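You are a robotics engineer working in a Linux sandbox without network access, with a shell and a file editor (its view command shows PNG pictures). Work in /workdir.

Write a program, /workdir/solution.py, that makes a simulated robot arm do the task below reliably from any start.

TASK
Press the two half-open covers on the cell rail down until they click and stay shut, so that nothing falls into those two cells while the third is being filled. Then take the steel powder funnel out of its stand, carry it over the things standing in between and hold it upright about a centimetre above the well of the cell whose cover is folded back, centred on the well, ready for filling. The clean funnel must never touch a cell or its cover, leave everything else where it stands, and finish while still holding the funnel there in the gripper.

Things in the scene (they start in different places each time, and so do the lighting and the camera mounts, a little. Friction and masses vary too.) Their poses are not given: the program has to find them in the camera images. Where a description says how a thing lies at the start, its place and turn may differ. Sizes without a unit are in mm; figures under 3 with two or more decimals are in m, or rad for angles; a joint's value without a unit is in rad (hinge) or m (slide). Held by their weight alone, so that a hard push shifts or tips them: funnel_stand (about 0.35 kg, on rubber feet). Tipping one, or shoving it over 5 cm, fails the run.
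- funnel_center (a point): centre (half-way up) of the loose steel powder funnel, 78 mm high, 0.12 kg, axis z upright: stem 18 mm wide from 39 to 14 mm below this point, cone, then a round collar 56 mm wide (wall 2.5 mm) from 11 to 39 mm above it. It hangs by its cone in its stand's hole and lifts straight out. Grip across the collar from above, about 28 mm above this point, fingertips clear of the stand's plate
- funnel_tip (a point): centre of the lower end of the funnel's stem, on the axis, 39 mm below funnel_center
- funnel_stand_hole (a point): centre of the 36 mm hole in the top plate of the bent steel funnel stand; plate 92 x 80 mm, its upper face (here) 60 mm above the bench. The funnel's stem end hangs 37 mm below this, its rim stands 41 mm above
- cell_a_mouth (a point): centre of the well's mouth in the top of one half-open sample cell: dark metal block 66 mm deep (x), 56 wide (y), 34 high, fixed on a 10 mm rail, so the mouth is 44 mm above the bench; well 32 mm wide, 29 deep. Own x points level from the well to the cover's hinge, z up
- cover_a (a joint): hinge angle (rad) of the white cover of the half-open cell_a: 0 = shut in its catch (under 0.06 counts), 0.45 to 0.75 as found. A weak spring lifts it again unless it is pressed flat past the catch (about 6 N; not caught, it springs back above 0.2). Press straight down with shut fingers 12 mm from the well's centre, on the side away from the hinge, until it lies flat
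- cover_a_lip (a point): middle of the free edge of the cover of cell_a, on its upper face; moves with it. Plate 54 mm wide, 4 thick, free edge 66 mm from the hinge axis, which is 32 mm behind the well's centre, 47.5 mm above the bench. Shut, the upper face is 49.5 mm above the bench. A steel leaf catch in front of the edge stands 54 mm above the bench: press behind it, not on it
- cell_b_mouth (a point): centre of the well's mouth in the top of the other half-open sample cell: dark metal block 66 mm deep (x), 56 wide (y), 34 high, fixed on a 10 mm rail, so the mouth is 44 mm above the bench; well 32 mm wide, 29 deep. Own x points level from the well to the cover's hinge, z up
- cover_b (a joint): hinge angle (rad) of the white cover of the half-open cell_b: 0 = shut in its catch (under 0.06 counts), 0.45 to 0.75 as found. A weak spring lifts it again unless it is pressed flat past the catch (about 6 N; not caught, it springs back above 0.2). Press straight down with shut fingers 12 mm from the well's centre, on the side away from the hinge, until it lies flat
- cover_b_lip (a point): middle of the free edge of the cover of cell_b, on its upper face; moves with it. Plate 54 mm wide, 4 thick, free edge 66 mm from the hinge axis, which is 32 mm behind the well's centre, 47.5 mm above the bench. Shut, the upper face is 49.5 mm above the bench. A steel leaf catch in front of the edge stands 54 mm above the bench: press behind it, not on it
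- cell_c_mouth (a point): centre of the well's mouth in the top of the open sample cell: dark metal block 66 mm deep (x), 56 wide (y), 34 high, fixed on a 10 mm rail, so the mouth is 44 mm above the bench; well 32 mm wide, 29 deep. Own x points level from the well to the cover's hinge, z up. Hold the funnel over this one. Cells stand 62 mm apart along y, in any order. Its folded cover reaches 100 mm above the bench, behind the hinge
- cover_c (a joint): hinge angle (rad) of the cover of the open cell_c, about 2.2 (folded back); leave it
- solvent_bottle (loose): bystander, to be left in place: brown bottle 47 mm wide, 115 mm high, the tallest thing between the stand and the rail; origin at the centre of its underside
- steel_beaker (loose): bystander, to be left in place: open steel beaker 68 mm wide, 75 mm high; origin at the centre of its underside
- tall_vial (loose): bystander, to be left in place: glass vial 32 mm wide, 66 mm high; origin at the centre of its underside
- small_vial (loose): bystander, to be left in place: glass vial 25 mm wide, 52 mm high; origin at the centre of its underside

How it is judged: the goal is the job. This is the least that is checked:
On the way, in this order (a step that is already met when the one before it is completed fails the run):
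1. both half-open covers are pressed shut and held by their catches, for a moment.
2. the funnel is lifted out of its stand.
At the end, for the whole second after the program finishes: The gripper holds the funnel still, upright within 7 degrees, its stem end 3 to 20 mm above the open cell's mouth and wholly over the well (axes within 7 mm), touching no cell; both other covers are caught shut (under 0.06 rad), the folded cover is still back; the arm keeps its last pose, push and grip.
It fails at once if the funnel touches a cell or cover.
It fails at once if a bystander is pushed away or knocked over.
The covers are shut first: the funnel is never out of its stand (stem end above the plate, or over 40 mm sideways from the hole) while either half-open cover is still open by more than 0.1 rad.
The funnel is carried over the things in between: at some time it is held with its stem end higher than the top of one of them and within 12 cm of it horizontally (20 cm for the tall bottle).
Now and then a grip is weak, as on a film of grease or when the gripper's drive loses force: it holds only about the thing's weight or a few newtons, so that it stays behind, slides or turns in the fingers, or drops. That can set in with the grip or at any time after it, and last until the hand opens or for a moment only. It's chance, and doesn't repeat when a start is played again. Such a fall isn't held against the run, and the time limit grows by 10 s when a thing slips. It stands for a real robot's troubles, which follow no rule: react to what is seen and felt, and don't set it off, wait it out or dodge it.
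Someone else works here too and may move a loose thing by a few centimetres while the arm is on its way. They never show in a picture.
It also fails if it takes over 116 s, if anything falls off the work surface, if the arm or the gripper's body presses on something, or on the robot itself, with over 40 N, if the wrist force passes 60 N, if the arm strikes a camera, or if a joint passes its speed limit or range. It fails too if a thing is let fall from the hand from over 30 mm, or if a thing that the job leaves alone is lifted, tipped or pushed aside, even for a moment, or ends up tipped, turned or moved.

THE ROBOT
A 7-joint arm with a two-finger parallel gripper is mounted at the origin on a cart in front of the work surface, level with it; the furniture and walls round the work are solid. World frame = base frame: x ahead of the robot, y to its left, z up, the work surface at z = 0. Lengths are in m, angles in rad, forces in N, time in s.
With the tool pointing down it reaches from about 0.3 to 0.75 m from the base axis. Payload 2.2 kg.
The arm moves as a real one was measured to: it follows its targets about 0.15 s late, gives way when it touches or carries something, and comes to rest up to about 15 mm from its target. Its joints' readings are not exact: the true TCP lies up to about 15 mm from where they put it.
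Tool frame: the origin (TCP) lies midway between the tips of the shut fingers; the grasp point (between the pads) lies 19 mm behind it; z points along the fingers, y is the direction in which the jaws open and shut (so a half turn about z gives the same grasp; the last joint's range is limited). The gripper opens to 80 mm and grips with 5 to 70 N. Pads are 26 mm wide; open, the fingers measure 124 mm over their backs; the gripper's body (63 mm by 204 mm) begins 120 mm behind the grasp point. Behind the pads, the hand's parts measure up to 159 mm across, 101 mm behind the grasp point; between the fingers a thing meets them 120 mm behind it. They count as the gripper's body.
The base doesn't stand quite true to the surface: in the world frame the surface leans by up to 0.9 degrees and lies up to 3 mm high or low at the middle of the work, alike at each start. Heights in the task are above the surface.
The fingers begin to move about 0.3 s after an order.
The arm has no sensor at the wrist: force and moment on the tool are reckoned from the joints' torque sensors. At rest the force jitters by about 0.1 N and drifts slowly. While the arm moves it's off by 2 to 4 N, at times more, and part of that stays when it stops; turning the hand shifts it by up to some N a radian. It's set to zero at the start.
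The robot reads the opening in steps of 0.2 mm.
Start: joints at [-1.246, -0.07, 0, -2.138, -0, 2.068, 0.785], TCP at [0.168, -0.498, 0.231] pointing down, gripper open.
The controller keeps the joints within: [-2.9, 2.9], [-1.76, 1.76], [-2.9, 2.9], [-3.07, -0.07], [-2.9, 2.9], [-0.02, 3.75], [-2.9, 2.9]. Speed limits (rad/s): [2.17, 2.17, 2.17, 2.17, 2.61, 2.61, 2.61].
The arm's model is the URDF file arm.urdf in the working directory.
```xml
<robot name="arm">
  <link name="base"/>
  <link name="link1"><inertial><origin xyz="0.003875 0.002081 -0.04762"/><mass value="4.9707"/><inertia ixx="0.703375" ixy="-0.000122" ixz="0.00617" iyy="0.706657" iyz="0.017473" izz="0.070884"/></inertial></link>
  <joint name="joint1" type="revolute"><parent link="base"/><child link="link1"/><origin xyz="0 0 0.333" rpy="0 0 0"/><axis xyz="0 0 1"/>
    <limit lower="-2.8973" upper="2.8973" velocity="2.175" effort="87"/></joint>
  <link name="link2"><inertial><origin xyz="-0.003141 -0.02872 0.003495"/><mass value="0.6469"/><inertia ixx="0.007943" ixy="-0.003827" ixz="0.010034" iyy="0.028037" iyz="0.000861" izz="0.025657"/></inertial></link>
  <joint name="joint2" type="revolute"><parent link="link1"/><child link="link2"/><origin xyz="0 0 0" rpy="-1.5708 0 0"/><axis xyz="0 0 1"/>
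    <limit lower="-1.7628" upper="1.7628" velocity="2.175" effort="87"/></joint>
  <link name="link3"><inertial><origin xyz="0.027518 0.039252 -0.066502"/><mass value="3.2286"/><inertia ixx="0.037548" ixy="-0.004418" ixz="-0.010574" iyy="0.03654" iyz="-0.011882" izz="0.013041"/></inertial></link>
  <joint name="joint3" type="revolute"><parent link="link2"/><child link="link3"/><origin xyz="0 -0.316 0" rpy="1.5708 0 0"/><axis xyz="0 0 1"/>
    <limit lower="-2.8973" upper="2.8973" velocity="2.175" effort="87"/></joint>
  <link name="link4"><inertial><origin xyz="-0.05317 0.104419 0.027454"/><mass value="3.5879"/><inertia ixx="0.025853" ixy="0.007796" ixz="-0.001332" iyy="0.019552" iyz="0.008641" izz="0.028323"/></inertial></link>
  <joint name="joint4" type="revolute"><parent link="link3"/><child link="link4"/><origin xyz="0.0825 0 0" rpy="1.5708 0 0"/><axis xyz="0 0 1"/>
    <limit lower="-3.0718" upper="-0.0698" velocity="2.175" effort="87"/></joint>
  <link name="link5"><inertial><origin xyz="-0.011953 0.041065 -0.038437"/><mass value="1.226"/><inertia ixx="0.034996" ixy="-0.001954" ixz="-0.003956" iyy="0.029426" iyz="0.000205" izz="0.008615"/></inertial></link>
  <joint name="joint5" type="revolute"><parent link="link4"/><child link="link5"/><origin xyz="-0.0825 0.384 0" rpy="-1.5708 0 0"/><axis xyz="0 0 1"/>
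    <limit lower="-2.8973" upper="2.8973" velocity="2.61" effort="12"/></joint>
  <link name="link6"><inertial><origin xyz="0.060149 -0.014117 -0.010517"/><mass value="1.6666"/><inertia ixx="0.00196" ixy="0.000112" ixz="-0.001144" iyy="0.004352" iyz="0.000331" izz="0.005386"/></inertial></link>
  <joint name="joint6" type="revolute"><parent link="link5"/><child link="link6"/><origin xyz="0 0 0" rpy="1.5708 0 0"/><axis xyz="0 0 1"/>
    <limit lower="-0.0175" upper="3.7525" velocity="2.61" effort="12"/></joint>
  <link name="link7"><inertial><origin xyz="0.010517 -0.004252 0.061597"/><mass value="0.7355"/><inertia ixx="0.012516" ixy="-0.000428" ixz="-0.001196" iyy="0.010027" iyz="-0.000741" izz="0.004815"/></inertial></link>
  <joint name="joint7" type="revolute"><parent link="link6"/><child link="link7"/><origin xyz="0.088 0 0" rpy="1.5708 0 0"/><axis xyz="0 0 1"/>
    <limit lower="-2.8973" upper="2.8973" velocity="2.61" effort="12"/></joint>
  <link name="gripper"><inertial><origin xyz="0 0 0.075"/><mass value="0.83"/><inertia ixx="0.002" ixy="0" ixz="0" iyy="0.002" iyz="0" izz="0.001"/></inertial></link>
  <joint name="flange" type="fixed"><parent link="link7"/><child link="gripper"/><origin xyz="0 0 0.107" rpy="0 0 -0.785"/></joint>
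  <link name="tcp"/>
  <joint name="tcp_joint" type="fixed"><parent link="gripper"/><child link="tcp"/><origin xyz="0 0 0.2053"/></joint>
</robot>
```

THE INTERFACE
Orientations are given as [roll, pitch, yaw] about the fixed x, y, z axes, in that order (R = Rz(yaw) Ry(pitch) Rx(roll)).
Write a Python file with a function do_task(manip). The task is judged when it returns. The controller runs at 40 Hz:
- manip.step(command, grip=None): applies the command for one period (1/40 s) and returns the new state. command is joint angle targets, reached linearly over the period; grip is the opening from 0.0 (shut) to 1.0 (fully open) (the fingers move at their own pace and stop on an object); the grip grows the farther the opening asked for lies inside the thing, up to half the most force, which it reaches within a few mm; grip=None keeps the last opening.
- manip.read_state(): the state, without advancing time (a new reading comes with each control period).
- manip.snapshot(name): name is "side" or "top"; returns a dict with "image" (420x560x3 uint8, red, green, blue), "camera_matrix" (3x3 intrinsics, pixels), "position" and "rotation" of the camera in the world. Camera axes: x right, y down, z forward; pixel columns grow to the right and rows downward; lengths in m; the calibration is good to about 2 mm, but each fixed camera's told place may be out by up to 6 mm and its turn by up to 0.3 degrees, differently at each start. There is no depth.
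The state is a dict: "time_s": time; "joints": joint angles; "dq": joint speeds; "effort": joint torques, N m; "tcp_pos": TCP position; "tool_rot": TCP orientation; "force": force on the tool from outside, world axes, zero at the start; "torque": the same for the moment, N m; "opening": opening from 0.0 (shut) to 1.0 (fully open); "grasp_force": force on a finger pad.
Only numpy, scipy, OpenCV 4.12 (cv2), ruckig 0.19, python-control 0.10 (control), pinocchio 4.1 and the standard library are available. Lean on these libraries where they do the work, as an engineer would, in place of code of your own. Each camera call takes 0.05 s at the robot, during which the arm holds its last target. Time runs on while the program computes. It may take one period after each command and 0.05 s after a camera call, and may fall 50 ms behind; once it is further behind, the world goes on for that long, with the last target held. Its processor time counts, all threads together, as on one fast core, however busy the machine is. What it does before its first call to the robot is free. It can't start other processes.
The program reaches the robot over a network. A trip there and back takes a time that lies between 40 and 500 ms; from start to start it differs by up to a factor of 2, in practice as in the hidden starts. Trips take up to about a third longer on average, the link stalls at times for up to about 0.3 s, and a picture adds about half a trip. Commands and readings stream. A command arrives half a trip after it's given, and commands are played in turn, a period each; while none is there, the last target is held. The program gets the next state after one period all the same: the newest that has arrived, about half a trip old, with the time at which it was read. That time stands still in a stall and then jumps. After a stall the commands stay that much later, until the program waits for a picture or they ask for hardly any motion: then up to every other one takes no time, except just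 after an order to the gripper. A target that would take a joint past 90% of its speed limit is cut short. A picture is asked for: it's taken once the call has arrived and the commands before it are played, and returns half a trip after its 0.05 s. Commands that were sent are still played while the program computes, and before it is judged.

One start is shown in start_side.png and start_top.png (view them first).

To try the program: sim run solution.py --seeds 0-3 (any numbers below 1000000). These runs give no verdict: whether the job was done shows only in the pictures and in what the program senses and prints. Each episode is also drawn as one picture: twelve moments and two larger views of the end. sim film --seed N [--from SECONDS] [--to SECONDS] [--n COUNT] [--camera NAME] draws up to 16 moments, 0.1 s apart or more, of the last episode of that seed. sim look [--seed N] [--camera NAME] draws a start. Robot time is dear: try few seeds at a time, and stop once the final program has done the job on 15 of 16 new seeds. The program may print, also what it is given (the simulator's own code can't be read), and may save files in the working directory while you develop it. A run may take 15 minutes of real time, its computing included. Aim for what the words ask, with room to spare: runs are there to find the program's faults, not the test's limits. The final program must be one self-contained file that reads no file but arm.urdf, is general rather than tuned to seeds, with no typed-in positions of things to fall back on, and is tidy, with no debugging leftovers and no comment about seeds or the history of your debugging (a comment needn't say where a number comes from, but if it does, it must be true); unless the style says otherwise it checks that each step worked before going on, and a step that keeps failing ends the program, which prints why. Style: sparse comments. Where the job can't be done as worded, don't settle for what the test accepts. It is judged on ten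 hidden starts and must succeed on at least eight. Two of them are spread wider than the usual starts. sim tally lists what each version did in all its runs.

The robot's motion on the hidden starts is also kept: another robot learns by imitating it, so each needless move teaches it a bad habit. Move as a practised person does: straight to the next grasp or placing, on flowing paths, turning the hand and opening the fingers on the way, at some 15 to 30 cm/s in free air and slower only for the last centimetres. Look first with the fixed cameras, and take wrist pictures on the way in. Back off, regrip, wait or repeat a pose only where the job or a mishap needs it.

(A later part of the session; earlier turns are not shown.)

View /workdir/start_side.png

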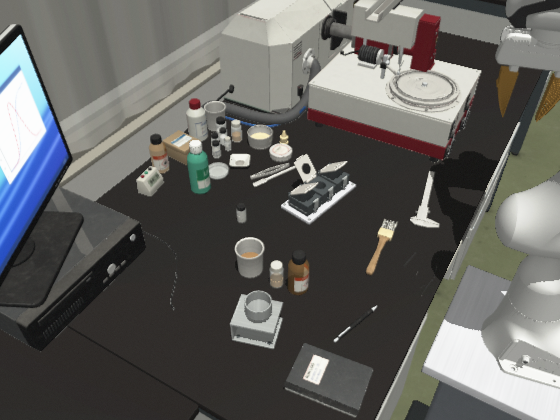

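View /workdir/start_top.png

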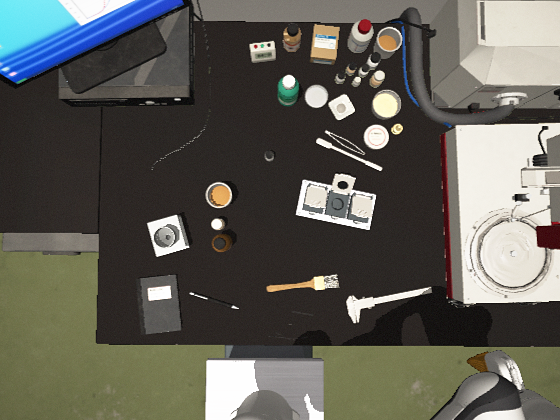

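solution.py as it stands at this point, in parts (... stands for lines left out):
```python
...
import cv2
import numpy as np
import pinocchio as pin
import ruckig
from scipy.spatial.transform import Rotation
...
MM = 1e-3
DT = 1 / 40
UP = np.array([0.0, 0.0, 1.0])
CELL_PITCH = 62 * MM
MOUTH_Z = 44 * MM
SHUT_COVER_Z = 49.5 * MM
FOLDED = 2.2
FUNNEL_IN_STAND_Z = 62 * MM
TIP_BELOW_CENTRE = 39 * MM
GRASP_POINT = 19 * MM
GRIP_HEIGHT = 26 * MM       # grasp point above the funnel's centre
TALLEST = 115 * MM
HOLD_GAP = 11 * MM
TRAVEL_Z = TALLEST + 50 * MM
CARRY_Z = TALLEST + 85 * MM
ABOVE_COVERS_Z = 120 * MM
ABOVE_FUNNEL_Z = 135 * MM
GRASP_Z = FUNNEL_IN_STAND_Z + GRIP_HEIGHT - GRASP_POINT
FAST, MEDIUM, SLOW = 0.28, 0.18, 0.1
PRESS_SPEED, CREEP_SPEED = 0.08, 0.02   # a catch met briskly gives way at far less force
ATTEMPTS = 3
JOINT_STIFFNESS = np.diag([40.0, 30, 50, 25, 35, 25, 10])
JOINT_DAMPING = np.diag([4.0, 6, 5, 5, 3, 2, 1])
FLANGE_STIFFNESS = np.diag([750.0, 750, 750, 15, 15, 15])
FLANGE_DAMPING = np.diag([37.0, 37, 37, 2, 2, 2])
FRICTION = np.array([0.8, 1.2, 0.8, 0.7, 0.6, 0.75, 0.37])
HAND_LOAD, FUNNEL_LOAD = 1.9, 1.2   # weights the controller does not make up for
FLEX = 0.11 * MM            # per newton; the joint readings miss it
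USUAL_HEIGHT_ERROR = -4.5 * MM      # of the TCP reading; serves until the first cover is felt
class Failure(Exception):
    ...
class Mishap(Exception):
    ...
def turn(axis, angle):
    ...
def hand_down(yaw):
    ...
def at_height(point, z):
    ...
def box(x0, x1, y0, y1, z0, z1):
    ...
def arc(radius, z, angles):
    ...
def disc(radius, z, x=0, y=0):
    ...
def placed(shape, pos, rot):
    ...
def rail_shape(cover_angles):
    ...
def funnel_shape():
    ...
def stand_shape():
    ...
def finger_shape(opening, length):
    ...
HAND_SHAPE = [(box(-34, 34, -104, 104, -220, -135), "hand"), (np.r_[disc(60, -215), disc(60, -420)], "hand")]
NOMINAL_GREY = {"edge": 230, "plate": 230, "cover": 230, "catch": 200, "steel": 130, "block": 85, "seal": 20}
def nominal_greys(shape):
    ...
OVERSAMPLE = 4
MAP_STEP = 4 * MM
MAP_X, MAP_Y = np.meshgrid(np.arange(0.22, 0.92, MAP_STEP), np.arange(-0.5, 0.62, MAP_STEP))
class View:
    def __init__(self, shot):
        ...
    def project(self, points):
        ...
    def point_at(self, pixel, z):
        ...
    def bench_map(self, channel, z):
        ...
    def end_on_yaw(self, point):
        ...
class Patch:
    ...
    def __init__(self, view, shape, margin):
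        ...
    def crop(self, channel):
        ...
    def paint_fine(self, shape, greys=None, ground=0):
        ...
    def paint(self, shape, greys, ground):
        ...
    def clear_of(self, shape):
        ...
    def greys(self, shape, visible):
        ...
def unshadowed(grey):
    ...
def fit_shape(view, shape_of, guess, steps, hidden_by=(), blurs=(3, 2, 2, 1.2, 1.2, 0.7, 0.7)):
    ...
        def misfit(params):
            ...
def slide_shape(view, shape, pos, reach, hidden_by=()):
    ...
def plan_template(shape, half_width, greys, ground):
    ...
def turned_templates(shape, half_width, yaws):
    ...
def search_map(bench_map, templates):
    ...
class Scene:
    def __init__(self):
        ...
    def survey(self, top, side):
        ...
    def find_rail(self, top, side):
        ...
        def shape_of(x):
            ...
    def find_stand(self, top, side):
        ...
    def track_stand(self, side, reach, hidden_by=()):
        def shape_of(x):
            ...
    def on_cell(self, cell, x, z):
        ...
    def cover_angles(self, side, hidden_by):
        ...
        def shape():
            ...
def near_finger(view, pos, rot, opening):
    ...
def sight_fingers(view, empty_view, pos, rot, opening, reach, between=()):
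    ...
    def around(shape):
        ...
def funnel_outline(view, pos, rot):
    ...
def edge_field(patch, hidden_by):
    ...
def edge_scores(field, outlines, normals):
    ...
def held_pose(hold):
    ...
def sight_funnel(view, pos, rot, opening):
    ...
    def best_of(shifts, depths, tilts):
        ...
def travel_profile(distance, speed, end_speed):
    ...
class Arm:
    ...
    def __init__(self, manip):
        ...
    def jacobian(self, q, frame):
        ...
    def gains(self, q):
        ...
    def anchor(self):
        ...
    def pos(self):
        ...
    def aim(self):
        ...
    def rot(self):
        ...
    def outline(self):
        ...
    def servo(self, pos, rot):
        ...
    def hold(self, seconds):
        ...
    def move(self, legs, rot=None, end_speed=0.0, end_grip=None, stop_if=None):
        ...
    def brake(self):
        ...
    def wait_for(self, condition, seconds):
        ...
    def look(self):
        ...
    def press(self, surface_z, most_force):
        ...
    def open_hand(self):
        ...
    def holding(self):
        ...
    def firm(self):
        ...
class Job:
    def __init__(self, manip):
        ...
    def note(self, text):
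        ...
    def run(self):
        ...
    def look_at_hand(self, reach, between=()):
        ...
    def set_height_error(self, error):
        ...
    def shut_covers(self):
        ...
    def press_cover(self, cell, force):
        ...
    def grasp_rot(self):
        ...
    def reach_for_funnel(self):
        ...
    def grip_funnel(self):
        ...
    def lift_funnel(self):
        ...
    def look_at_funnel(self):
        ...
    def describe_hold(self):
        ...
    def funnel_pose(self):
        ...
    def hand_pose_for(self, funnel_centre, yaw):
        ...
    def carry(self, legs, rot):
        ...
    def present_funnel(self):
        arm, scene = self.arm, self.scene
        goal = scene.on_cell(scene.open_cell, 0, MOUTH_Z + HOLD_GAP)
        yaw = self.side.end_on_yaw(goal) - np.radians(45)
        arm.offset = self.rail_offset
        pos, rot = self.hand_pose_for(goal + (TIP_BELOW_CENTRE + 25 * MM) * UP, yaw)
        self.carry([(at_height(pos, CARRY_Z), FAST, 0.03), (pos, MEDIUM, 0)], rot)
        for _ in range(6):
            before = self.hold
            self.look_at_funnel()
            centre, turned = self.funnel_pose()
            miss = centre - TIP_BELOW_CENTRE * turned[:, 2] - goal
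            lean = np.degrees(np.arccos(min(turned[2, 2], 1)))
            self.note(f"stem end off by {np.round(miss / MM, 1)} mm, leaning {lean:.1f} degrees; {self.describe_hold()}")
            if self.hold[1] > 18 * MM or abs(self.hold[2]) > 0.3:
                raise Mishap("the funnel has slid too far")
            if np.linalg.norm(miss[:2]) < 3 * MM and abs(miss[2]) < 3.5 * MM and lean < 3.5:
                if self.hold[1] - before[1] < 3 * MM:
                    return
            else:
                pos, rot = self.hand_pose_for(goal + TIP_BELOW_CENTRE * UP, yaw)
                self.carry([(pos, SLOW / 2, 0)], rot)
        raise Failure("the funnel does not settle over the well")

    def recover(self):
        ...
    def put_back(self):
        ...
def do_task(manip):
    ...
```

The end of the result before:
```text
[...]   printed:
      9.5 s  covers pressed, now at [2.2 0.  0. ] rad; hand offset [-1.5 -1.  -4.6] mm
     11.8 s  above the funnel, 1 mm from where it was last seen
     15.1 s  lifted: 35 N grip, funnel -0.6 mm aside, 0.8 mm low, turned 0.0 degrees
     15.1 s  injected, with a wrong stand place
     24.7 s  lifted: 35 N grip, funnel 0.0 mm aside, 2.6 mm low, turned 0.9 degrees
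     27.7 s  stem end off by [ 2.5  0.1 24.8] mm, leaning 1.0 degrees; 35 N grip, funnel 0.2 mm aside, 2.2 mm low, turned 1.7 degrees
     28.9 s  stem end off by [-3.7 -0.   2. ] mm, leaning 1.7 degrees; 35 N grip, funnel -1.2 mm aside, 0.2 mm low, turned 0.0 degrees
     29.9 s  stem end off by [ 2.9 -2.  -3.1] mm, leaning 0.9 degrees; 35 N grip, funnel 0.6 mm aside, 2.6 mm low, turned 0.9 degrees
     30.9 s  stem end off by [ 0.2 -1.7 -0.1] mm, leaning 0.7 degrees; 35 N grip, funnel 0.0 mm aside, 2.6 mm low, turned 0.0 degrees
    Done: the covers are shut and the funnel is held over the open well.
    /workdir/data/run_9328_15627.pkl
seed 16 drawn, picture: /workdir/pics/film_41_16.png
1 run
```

```bash
cd /workdir; python3 - <<'E'
s=open('solution.py').read()
a='''                pos, rot = self.hand_pose_for(goal + TIP_BELOW_CENTRE * UP, yaw)
'''
assert a in s
s=s.replace(a,'''                shortfall = 0.35 * miss * (np.linalg.norm(miss) < 8 * MM)   # very short moves overshoot
                pos, rot = self.hand_pose_for(goal + shortfall + TIP_BELOW_CENTRE * UP, yaw)
''')
s=s.replace("        for _ in range(6):\n            before = self.hold","        for _ in range(8):\n            before = self.hold")
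open('solution.py','w').write(s)
E
sed -n '/^# -* motion/,$p' solution.py; awk 'length>120' solution.py | wc -l
```

```bash
cd /workdir; sim run solution.py --seeds 100-107 | grep -v drawn
```

```text
# ---------------------------------------------------------------- motion

def travel_profile(distance, speed, end_speed):
    """Distance covered after each period of a jerk-limited move."""
    spec = ruckig.InputParameter(1)
    spec.target_position, spec.target_velocity = [distance], [end_speed]
    spec.max_velocity, spec.max_acceleration, spec.max_jerk = [speed], [0.7], [4.0]
    spec.minimum_duration = None if end_speed else 0.5
    trajectory = ruckig.Trajectory(1)
    ruckig.Ruckig(1).calculate(spec, trajectory)
    times = np.linspace(0, trajectory.duration, max(int(np.ceil(trajectory.duration / DT)), 1) + 1)
    return np.array([trajectory.at_time(t)[0][0] for t in times[1:]])


class Arm:
    """Streams smooth tool paths, with the targets led so as to cancel lag and joint friction."""

    def __init__(self, manip):
        self.model = pin.buildModelFromUrdf("arm.urdf")
        self.model.gravity.setZero()
        self.data = self.model.createData()
        self.tcp, self.flange = self.model.getFrameId("tcp"), self.model.getFrameId("gripper")
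        self.manip = manip
        self.offset = USUAL_HEIGHT_ERROR * UP   # true TCP less the one the joint readings give
        self.grip = None
        self.load = HAND_LOAD
        self.command = np.array(manip.read_state()["joints"])
        self.anchor()

    def jacobian(self, q, frame):
        return pin.computeFrameJacobian(self.model, self.data, q, frame, pin.LOCAL_WORLD_ALIGNED)

    def gains(self, q):
        jac = self.jacobian(q, self.flange)
        return JOINT_STIFFNESS + jac.T @ FLANGE_STIFFNESS @ jac, JOINT_DAMPING + jac.T @ FLANGE_DAMPING @ jac

    def anchor(self):
        """Let the next path start from where the arm has come to rest, with no jump in the command."""
        self.state = self.manip.read_state()
        self.q, self.dq, self.ddq = np.array(self.state["joints"]), np.zeros(7), np.zeros(7)
        self.bias = self.gains(self.q)[0] @ (self.command - self.q) - self.load * self.jacobian(self.q, self.tcp)[2]
        self.path_pos = np.array(self.state["tcp_pos"])
        self.path_rot = self.rot

    @property
    def pos(self):
        return self.state["tcp_pos"] + self.offset

    @property
    def aim(self):
        """Where the path has got to; pos trails it by the network's delay."""
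        return self.path_pos + self.offset

    @property
    def rot(self):
        return Rotation.from_euler("xyz", self.state["tool_rot"]).as_matrix()

    def outline(self):
        return placed(finger_shape(self.state["opening"], 120) + HAND_SHAPE, self.pos, self.rot)

    def servo(self, pos, rot):
        q, driven = self.q.copy(), [0, 1, 3, 4, 5, 6]
        for _ in range(3):
            jac = self.jacobian(q, self.tcp)[:, driven]
            pose = pin.updateFramePlacement(self.model, self.data, self.tcp)
            error = np.r_[pos - pose.translation, pin.log3(rot @ pose.rotation.T)]
            q[driven] += np.linalg.solve(jac.T @ jac + 1e-5 * np.eye(6), jac.T @ error)
        if np.any(q < self.model.lowerPositionLimit + 0.05) or np.any(q > self.model.upperPositionLimit - 0.05):
            raise Failure("the path leaves the arm's reach")
        dq = (q - self.q) / DT
        self.ddq += 0.6 * (np.clip((dq - self.dq) / DT, -3, 3) - self.ddq)
        self.bias += (FRICTION * np.sign(dq) - self.bias) * np.minimum(np.abs(dq) * DT / 1e-3, 0.3)
        stiffness, damping = self.gains(q)
        torque = (self.bias + damping @ dq + pin.rnea(self.model, self.data, q, dq, self.ddq)
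                  + self.load * self.jacobian(q, self.tcp)[2])
        self.command = q + np.linalg.solve(stiffness, torque)
        self.q, self.dq, self.path_pos, self.path_rot = q, dq, pos, rot
        self.state = self.manip.step(self.command, self.grip)

    def hold(self, seconds):
        for _ in range(round(seconds / DT)):
            self.servo(self.path_pos, self.path_rot)

    def move(self, legs, rot=None, end_speed=0.0, end_grip=None, stop_if=None):
        """Follow legs of (point, top speed, distance short of the point at which the next leg sets in).

        The hand turns to rot over the longest leg, and the fingers set off for end_grip on arrival.
        Returns False if stop_if() cut the move short.
        """
        origin, last, begin, pieces = self.path_pos, self.path_pos, 0, []
        spin = np.zeros(3) if rot is None else pin.log3(rot @ self.path_rot.T)
        points = [point - self.offset for point, _, _ in legs]
        lengths = np.maximum(np.linalg.norm(np.diff([origin, *points], axis=0), axis=1), 1e-6)
        for i, (point, (_, speed, blend)) in enumerate(zip(points, legs)):
            leg_spin = spin * (i == lengths.argmax())
            distance = max(lengths[i], 0.2 * np.linalg.norm(leg_spin))
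            share = travel_profile(distance, speed, end_speed * (i == len(legs) - 1)) / distance
            finish = max([start + len(steps) for start, steps in pieces], default=0)
            begin = max(begin, finish - len(share))
            pieces.append((begin, np.outer(np.diff(share, prepend=0), np.r_[point - last, leg_spin])))
            begin += int(np.argmax((1 - share) * lengths[i] <= blend + 1e-9)) + 1
            last = point
        path = np.zeros((pieces[-1][0] + len(pieces[-1][1]), 6))
        for start, steps in pieces:
            path[start:start + len(steps)] += steps
        first_rot = self.path_rot
        for i, sample in enumerate(np.cumsum(path, axis=0)):
            if end_grip is not None and (len(path) - i) * DT < 0.25:
                self.grip = end_grip
            self.servo(origin + sample[:3], pin.exp3(sample[3:]) @ first_rot)
            if stop_if and stop_if():
                self.brake()
                return False
        return True

    def brake(self):
        velocity = self.jacobian(self.q, self.tcp) @ self.dq
        for share in np.linspace(1, 0, 3 + int(np.linalg.norm(velocity[:3]) / 0.025))[1:]:
            step = velocity * share * DT
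            self.servo(self.path_pos + step[:3], pin.exp3(step[3:]) @ self.path_rot)

    def wait_for(self, condition, seconds):
        for _ in range(round(seconds / DT)):
            if condition():
                return True
            self.hold(DT)
        return condition()

    def look(self):
        self.hold(0.1)
        view = View(self.manip.snapshot("side"))
        self.state = self.manip.read_state()
        self.wait_for(lambda: np.abs(self.state["dq"]).max() < 0.02
                      and np.linalg.norm(self.state["tcp_pos"] - self.path_pos) < 8 * MM, 0.8)
        self.anchor()
        return view

    def press(self, surface_z, most_force):
        """Sink until a catch gives way or the force is reached; returns the height read on what was felt last, or None."""
        jac = self.jacobian(self.q, self.tcp)[2]
        lead = most_force * jac @ np.linalg.solve(self.gains(self.q)[0], jac)
        surface_z -= self.offset[2]
        speed, felt, deadline = PRESS_SPEED, [], np.inf
        for _ in range(round(6 / DT)):
            time, height, force = self.state["time_s"], self.state["tcp_pos"][2], self.state["force"][2]
            if force > 6:
                felt.append(height + FLEX * force)
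            clicked = len(felt) > 1 and felt[-1] < max(felt) - 3.5 * MM
            if clicked or force > 0.9 * most_force:
                deadline = min(deadline, time + (0.1 if clicked else 0.6))
            if time >= deadline:
                return np.median(felt[-3:])
            if height < surface_z - 22 * MM:
                break
            brisk = np.clip((self.path_pos[2] - surface_z + 16 * MM) / 0.1, 0, PRESS_SPEED)
            creep = np.clip((self.path_pos[2] - height + lead) / 0.12, 0, CREEP_SPEED)
            speed += 0.3 * ((0 if clicked else max(brisk, creep)) - speed)
            self.servo(self.path_pos - speed * DT * UP, self.path_rot)
        return None

    def open_hand(self):
        self.grip, self.load = 1.0, HAND_LOAD
        if not self.wait_for(lambda: self.state["opening"] > 0.98, 3):
            raise Failure("the hand does not open")

    def holding(self):
        return 0.58 < self.state["opening"] < 0.76

    def firm(self):
        return self.holding() and self.state["grasp_force"] > 25


# ---------------------------------------------------------------- the job

class Job:
    def __init__(self, manip):
        self.scene = Scene()
        self.arm = Arm(manip)
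        top, self.side = View(manip.snapshot("top")), View(manip.snapshot("side"))
        self.scene.survey(top, self.side)
        self.hold = np.zeros(3)

    def note(self, text):
        print(f"{self.arm.state['time_s']:5.1f} s  {text}")

    def run(self):
        self.shut_covers()
        self.reach_for_funnel()
        for attempts_left in range(ATTEMPTS, -1, -1):
            try:
                self.grip_funnel()
                self.lift_funnel()
                self.present_funnel()
                return
            except Mishap as mishap:
                self.note(mishap)
                if not attempts_left:
                    raise Failure("the funnel could not be held") from mishap
                self.recover()

    def look_at_hand(self, reach, between=()):
        arm = self.arm
        self.side = arm.look()
        pixel = sight_fingers(self.side, self.scene.empty_view, arm.pos, arm.rot, arm.state["opening"], reach, between)
        self.sighting = pixel, np.array(arm.state["tcp_pos"])
        self.set_height_error(arm.offset[2])

    def set_height_error(self, error):
        pixel, reported = self.sighting
        self.arm.offset = self.side.point_at(pixel, reported[2] + error) - reported

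    def shut_covers(self):
        arm, scene = self.arm, self.scene
        cells, heights = scene.other_cells, {}
        first = scene.on_cell(cells[0], -12 * MM, ABOVE_COVERS_Z)
        arm.grip = 0.0
        arm.move([(at_height(first, arm.pos[2]), FAST, 0.15), (first, FAST, 0)],
                 hand_down(min(scene.rail_yaw, self.side.end_on_yaw(first) - 0.35)))
        self.look_at_hand(18)
        for attempt in range(ATTEMPTS):
            for cell in cells:
                heights[cell] = self.press_cover(cell, 30 + 3 * attempt)
                flat = [height for height in heights.values() if height < min(heights.values()) + 2.5 * MM]
                self.set_height_error(SHUT_COVER_Z - np.mean(flat))
            arm.move([(at_height(arm.pos, TRAVEL_Z + 10 * MM), FAST, 0)])
            self.look_at_hand(6)
            angles = scene.cover_angles(self.side, arm.outline())
            cells = [cell for cell in scene.other_cells if angles[cell] > 0.17]
            self.note(f"covers pressed, now at {np.round(angles, 2)} rad; hand offset {np.round(arm.offset / MM, 1)} mm")
            if not cells:
                self.rail_offset = arm.offset
                return
        raise Failure("a cover does not stay shut")

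    def press_cover(self, cell, force):
        arm = self.arm
        spot = self.scene.on_cell(cell, -12 * MM, SHUT_COVER_Z + 22 * MM)
        legs = [(spot, MEDIUM, 0)]
        if np.linalg.norm((spot - arm.pos)[:2]) > CELL_PITCH / 2:
            legs = [(at_height(arm.pos, ABOVE_COVERS_Z), FAST, 0.04), (at_height(spot, ABOVE_COVERS_Z), FAST, 0.025), *legs]
        arm.move(legs, end_speed=PRESS_SPEED)
        height = arm.press(SHUT_COVER_Z, force)
        arm.anchor()
        if height is None:
            arm.move([(at_height(arm.pos, ABOVE_COVERS_Z), SLOW, 0)])
            raise Failure("no cover was felt under the fingers")
        return height

    def grasp_rot(self):
        """Jaws aslant to the line of sight, so that both fingers and the funnel show, and clear of the bottle."""
        to_bottle = self.scene.bottle - self.scene.stand_pos
        options = []
        for slant in np.radians([45, 33, 60, 75, 90, -45]):
            rot = hand_down(self.side.end_on_yaw(self.scene.stand_pos) - slant)
            x, y, _ = np.abs(rot.T @ to_bottle)
            options.append((min(np.hypot(max(x - 13 * MM, 0), max(y - 60 * MM, 0)), 40 * MM), rot))
        return max(options, key=lambda option: option[0])[1]

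    def reach_for_funnel(self):
        arm, scene = self.arm, self.scene
        legs = [(at_height(scene.stand_pos, ABOVE_FUNNEL_Z), FAST, 0)]
        if np.linalg.norm((scene.stand_pos - arm.aim)[:2]) > 40 * MM:
            legs.insert(0, (at_height(scene.stand_pos, TRAVEL_Z), FAST, 0.04))
        arm.grip = 1.0
        arm.move(legs, self.grasp_rot())
        arm.open_hand()
        self.look_at_hand(10)
        before = scene.stand_pos
        scene.track_stand(self.side, 45, arm.outline())
        self.stand_offset = arm.offset
        self.note(f"above the funnel, {np.linalg.norm(scene.stand_pos - before) / MM:.0f} mm from where it was last seen")

    def grip_funnel(self):
        arm = self.arm
        grasp = at_height(self.scene.stand_pos, GRASP_Z)
        legs = [(grasp, SLOW, 0)]
        if np.linalg.norm((grasp - arm.pos)[:2]) > 15 * MM and arm.pos[2] > TALLEST:
            legs.insert(0, (at_height(grasp, arm.pos[2]), MEDIUM, 0.01))
        resting = arm.state["force"][2]
        if not arm.move(legs, self.grasp_rot(), end_grip=0.0, stop_if=lambda: arm.state["force"][2] > resting + 9):
            raise Mishap("the fingers met something on the way down")
        arm.wait_for(lambda: arm.state["opening"] < 0.72, 2)
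        self.hold = np.zeros(3)
        if not arm.wait_for(arm.firm, 0.6):
            raise Mishap(f"no firm grip: opening {arm.state['opening']:.2f}, {arm.state['grasp_force']:.0f} N")

    def lift_funnel(self):
        arm = self.arm
        arm.load = HAND_LOAD + FUNNEL_LOAD
        if not arm.move([(at_height(self.scene.stand_pos, CARRY_Z), MEDIUM, 0)], stop_if=lambda: not arm.holding()):
            raise Mishap("the funnel stayed behind")
        self.look_at_funnel()
        self.stand_offset = arm.offset
        self.note(f"lifted: {self.describe_hold()}")
        if not arm.firm() or self.hold[1] > 9 * MM or abs(self.hold[2]) > 0.15:
            raise Mishap("the grip is giving way")

    def look_at_funnel(self):
        arm = self.arm
        self.look_at_hand(4, placed(funnel_shape(), *self.funnel_pose()))
        hold, score = sight_funnel(self.side, arm.pos, arm.rot, arm.state["opening"])
        if not arm.holding():
            raise Mishap("the funnel slipped out")
        if score < 0.18:
            raise Mishap("the funnel does not show in the hand as it should")
        self.hold = hold

    def describe_hold(self):
        return (f"{self.arm.state['grasp_force']:.0f} N grip, funnel {self.hold[0] / MM:.1f} mm aside, "
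                f"{self.hold[1] / MM:.1f} mm low, turned {np.degrees(self.hold[2]):.1f} degrees")

    def funnel_pose(self):
        centre, turned = held_pose(self.hold)
        return self.arm.pos + self.arm.rot @ centre, self.arm.rot @ turned

    def hand_pose_for(self, funnel_centre, yaw):
        centre, turned = held_pose(self.hold)
        rot = turn("z", yaw) @ turned.T
        return funnel_centre - rot @ centre, rot

    def carry(self, legs, rot):
        if not self.arm.move(legs, rot, stop_if=lambda: not self.arm.holding()):
            raise Mishap("the funnel slipped out")

    def present_funnel(self):
        arm, scene = self.arm, self.scene
        goal = scene.on_cell(scene.open_cell, 0, MOUTH_Z + HOLD_GAP)
        yaw = self.side.end_on_yaw(goal) - np.radians(45)
        arm.offset = self.rail_offset
        pos, rot = self.hand_pose_for(goal + (TIP_BELOW_CENTRE + 25 * MM) * UP, yaw)
        self.carry([(at_height(pos, CARRY_Z), FAST, 0.03), (pos, MEDIUM, 0)], rot)
        for _ in range(8):
            before = self.hold
            self.look_at_funnel()
            centre, turned = self.funnel_pose()
            miss = centre - TIP_BELOW_CENTRE * turned[:, 2] - goal
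            lean = np.degrees(np.arccos(min(turned[2, 2], 1)))
            self.note(f"stem end off by {np.round(miss / MM, 1)} mm, leaning {lean:.1f} degrees; {self.describe_hold()}")
            if self.hold[1] > 18 * MM or abs(self.hold[2]) > 0.3:
                raise Mishap("the funnel has slid too far")
            if np.linalg.norm(miss[:2]) < 3 * MM and abs(miss[2]) < 3.5 * MM and lean < 3.5:
                if self.hold[1] - before[1] < 3 * MM:
                    return
            else:
                shortfall = 0.35 * miss * (np.linalg.norm(miss) < 8 * MM)   # very short moves overshoot
                pos, rot = self.hand_pose_for(goal + shortfall + TIP_BELOW_CENTRE * UP, yaw)
                self.carry([(pos, SLOW / 2, 0)], rot)
        raise Failure("the funnel does not settle over the well")

    def recover(self):
        """Get back to an open hand at the stand, with the funnel in it."""
        arm = self.arm
        arm.offset = self.stand_offset
        if arm.holding():
            try:
                self.put_back()
                return
            except Mishap as mishap:
                self.note(mishap)
        arm.open_hand()
        if np.linalg.norm((arm.aim - self.scene.stand_pos)[:2]) > 40 * MM:
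            raise Failure("the funnel fell on the way, and there is no picking it up from the bench")
        self.reach_for_funnel()

    def put_back(self):
        arm = self.arm
        across_pads = self.grasp_rot()[:, 0]
        for _ in range(ATTEMPTS):
            seat = at_height(self.scene.stand_pos, FUNNEL_IN_STAND_Z + MM)
            pos, rot = self.hand_pose_for(seat, np.arctan2(across_pads[1], across_pads[0]))
            if arm.aim[2] > pos[2] + 8 * MM:
                legs = [(pos + 50 * MM * UP, MEDIUM, 0.02), (pos, SLOW / 2, 0)]
                if np.linalg.norm((pos - arm.aim)[:2]) > 30 * MM:
                    legs = [(at_height(arm.aim, CARRY_Z), MEDIUM, 0.02), (at_height(pos, CARRY_Z), MEDIUM, 0.015), *legs]
                self.carry(legs, rot)
            # A stem that has missed the hole stops the hand short.
            if arm.wait_for(lambda: arm.pos[2] < pos[2] + 8 * MM, 0.8):
                arm.open_hand()
                arm.anchor()
                return
            arm.anchor()
            self.carry([(at_height(arm.pos, CARRY_Z), MEDIUM, 0)], rot)
            self.look_at_funnel()
            self.scene.track_stand(self.side, 20, arm.outline() + placed(funnel_shape(), *self.funnel_pose()))
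        raise Failure("the funnel does not go back into its stand")


def do_task(manip):
    try:
        Job(manip).run()
        print("Done: the covers are shut and the funnel is held over the open well.")
    except Failure as failure:
        print(f"Stopped: {failure}.")
7
```

```text
seed 100: ran (23.18 s, 0.28 s of it while the program computed)
  peaks (forces smoothed over 0.04 s; joint_speed as a share of its limit): {'wrist_N': 21.92, 'joint_speed': 0.28}
  printed:
     10.1 s  covers pressed, now at [2.2 0.  0. ] rad; hand offset [-4.9 11.4 -4.2] mm
     12.9 s  above the funnel, 1 mm from where it was last seen
     16.5 s  lifted: 35 N grip, funnel -0.8 mm aside, 1.2 mm low, turned -0.9 degrees
     20.2 s  stem end off by [ 3.5 -0.6 27.3] mm, leaning 1.8 degrees; 35 N grip, funnel -0.8 mm aside, -1.4 mm low, turned 0.9 degrees
     21.7 s  stem end off by [-1.4  0.4 -0.8] mm, leaning 0.9 degrees; 35 N grip, funnel -1.4 mm aside, 0.0 mm low, turned 0.0 degrees
    Done: the covers are shut and the funnel is held over the open well.
seed 101: ran (23.17 s, 0.25 s of it while the program computed)
  peaks (forces smoothed over 0.04 s; joint_speed as a share of its limit): {'wrist_N': 22.67, 'joint_speed': 0.28}
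  printed:
     10.5 s  covers pressed, now at [2.2  0.   0.07] rad; hand offset [-2.6 -0.1 -4.3] mm
     13.1 s  above the funnel, 0 mm from where it was last seen
     16.7 s  lifted: 35 N grip, funnel -0.6 mm aside, -0.6 mm low, turned 0.0 degrees
     20.1 s  stem end off by [ 2.3  0.2 26.8] mm, leaning 0.9 degrees; 35 N grip, funnel -1.2 mm aside, -2.0 mm low, turned 0.9 degrees
     21.7 s  stem end off by [-1.6 -0.3 -0.1] mm, leaning 0.8 degrees; 35 N grip, funnel -2.0 mm aside, -1.4 mm low, turned 0.0 degrees
    Done: the covers are shut and the funnel is held over the open well.
seed 102: ran (22.63 s, 0.28 s of it while the program computed)
  peaks (forces smoothed over 0.04 s; joint_speed as a share of its limit): {'wrist_N': 21.22, 'joint_speed': 0.28}
  printed:
     10.1 s  covers pressed, now at [0.  0.  2.2] rad; hand offset [-4.  -1.8 -4.1] mm
     13.1 s  above the funnel, 1 mm from where it was last seen
     16.6 s  lifted: 35 N grip, funnel -2.8 mm aside, -2.0 mm low, turned -0.9 degrees
     19.6 s  stem end off by [-2.  -0.9 27.2] mm, leaning 0.8 degrees; 35 N grip, funnel -4.0 mm aside, -4.0 mm low, turned -1.7 degrees
     21.1 s  stem end off by [ 0.6 -0.3  0.9] mm, leaning 0.8 degrees; 35 N grip, funnel -3.4 mm aside, -4.0 mm low, turned -0.9 degrees
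    Done: the covers are shut and the funnel is held over the open well.
seed 103: ran (21.0 s, 0.27 s of it while the program computed)
  peaks (forces smoothed over 0.04 s; joint_speed as a share of its limit): {'wrist_N': 22.44, 'joint_speed': 0.45}
  printed:
     10.0 s  covers pressed, now at [0.  0.  2.2] rad; hand offset [-8.1 11.7 -4.3] mm
     12.2 s  above the funnel, 1 mm from where it was last seen
     15.6 s  lifted: 35 N grip, funnel -0.6 mm aside, -0.6 mm low, turned 0.0 degrees
     17.9 s  stem end off by [-1.2 -0.7 27.6] mm, leaning 0.0 degrees; 35 N grip, funnel -1.4 mm aside, -2.8 mm low, turned 0.0 degrees
     19.5 s  stem end off by [-0.3 -1.6 -0.7] mm, leaning 0.0 degrees; 35 N grip, funnel -1.4 mm aside, -2.0 mm low, turned 0.0 degrees
    Done: the covers are shut and the funnel is held over the open well.
seed 104: ran (21.83 s, 0.26 s of it while the program computed)
  peaks (forces smoothed over 0.04 s; joint_speed as a share of its limit): {'wrist_N': 21.05, 'joint_speed': 0.31}
  printed:
     10.3 s  covers pressed, now at [0.  2.2 0. ] rad; hand offset [-11.7   6.8  -4.1] mm
     12.6 s  above the funnel, 1 mm from where it was last seen
     16.1 s  lifted: 35 N grip, funnel -4.0 mm aside, -1.4 mm low, turned -0.9 degrees
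     19.0 s  stem end off by [ 3.3 -1.7 26.9] mm, leaning 2.6 degrees; 35 N grip, funnel -4.6 mm aside, -3.2 mm low, turned 1.7 degrees
     20.3 s  stem end off by [ 0.1 -1.1 -1.2] mm, leaning 1.5 degrees; 35 N grip, funnel -3.4 mm aside, -1.4 mm low, turned 0.0 degrees
    Done: the covers are shut and the funnel is held over the open well.
seed 105: ran (21.42 s, 0.24 s of it while the program computed)
  peaks (forces smoothed over 0.04 s; joint_speed as a share of its limit): {'wrist_N': 22.04, 'joint_speed': 0.28}
  printed:
      9.1 s  covers pressed, now at [0.  2.2 0. ] rad; hand offset [-6.8  1.3 -4.2] mm
     12.0 s  above the funnel, 1 mm from where it was last seen
     15.4 s  lifted: 35 N grip, funnel -1.4 mm aside, -2.0 mm low, turned 0.0 degrees
     18.7 s  stem end off by [ 0.1 -0.1 27.6] mm, leaning 0.9 degrees; 35 N grip, funnel -2.6 mm aside, -3.8 mm low, turned 0.9 degrees
     20.0 s  stem end off by [-0.6 -1.  -0.7] mm, leaning 0.3 degrees; 35 N grip, funnel -2.0 mm aside, -2.6 mm low, turned 0.9 degrees
    Done: the covers are shut and the funnel is held over the open well.
seed 106: ran (20.33 s, 0.27 s of it while the program computed)
  peaks (forces smoothed over 0.04 s; joint_speed as a share of its limit): {'wrist_N': 23.13, 'joint_speed': 0.27}
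  printed:
      9.0 s  covers pressed, now at [0.  2.2 0. ] rad; hand offset [-2.3  3.8 -4.9] mm
     11.3 s  above the funnel, 0 mm from where it was last seen
     14.7 s  lifted: 35 N grip, funnel -0.6 mm aside, 0.8 mm low, turned 0.0 degrees
     17.6 s  stem end off by [-0.1 -0.2 25.4] mm, leaning 0.1 degrees; 35 N grip, funnel -2.6 mm aside, 0.0 mm low, turned 0.0 degrees
     18.9 s  stem end off by [ 1.4 -1.6 -0.5] mm, leaning 0.9 degrees; 35 N grip, funnel -1.4 mm aside, 0.6 mm low, turned 0.9 degrees
    Done: the covers are shut and the funnel is held over the open well.
seed 107: ran (23.17 s, 0.25 s of it while the program computed)
  peaks (forces smoothed over 0.04 s; joint_speed as a share of its limit): {'wrist_N': 32.82, 'joint_speed': 0.27}
  printed:
     11.0 s  covers pressed, now at [0.  0.  2.2] rad; hand offset [-1.2 11.6 -4. ] mm
     13.8 s  above the funnel, 0 mm from where it was last seen
     17.3 s  lifted: 35 N grip, funnel -2.8 mm aside, -0.8 mm low, turned -0.9 degrees
     20.3 s  stem end off by [ 2.1 -3.4 25.9] mm, leaning 1.8 degrees; 35 N grip, funnel -3.0 mm aside, -1.6 mm low, turned 0.9 degrees
     21.7 s  stem end off by [-1.9 -1.9  0.4] mm, leaning 0.9 degrees; 35 N grip, funnel -2.6 mm aside, -1.2 mm low, turned 0.0 degrees
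    Done: the covers are shut and the funnel is held over the open well.
8 run
```

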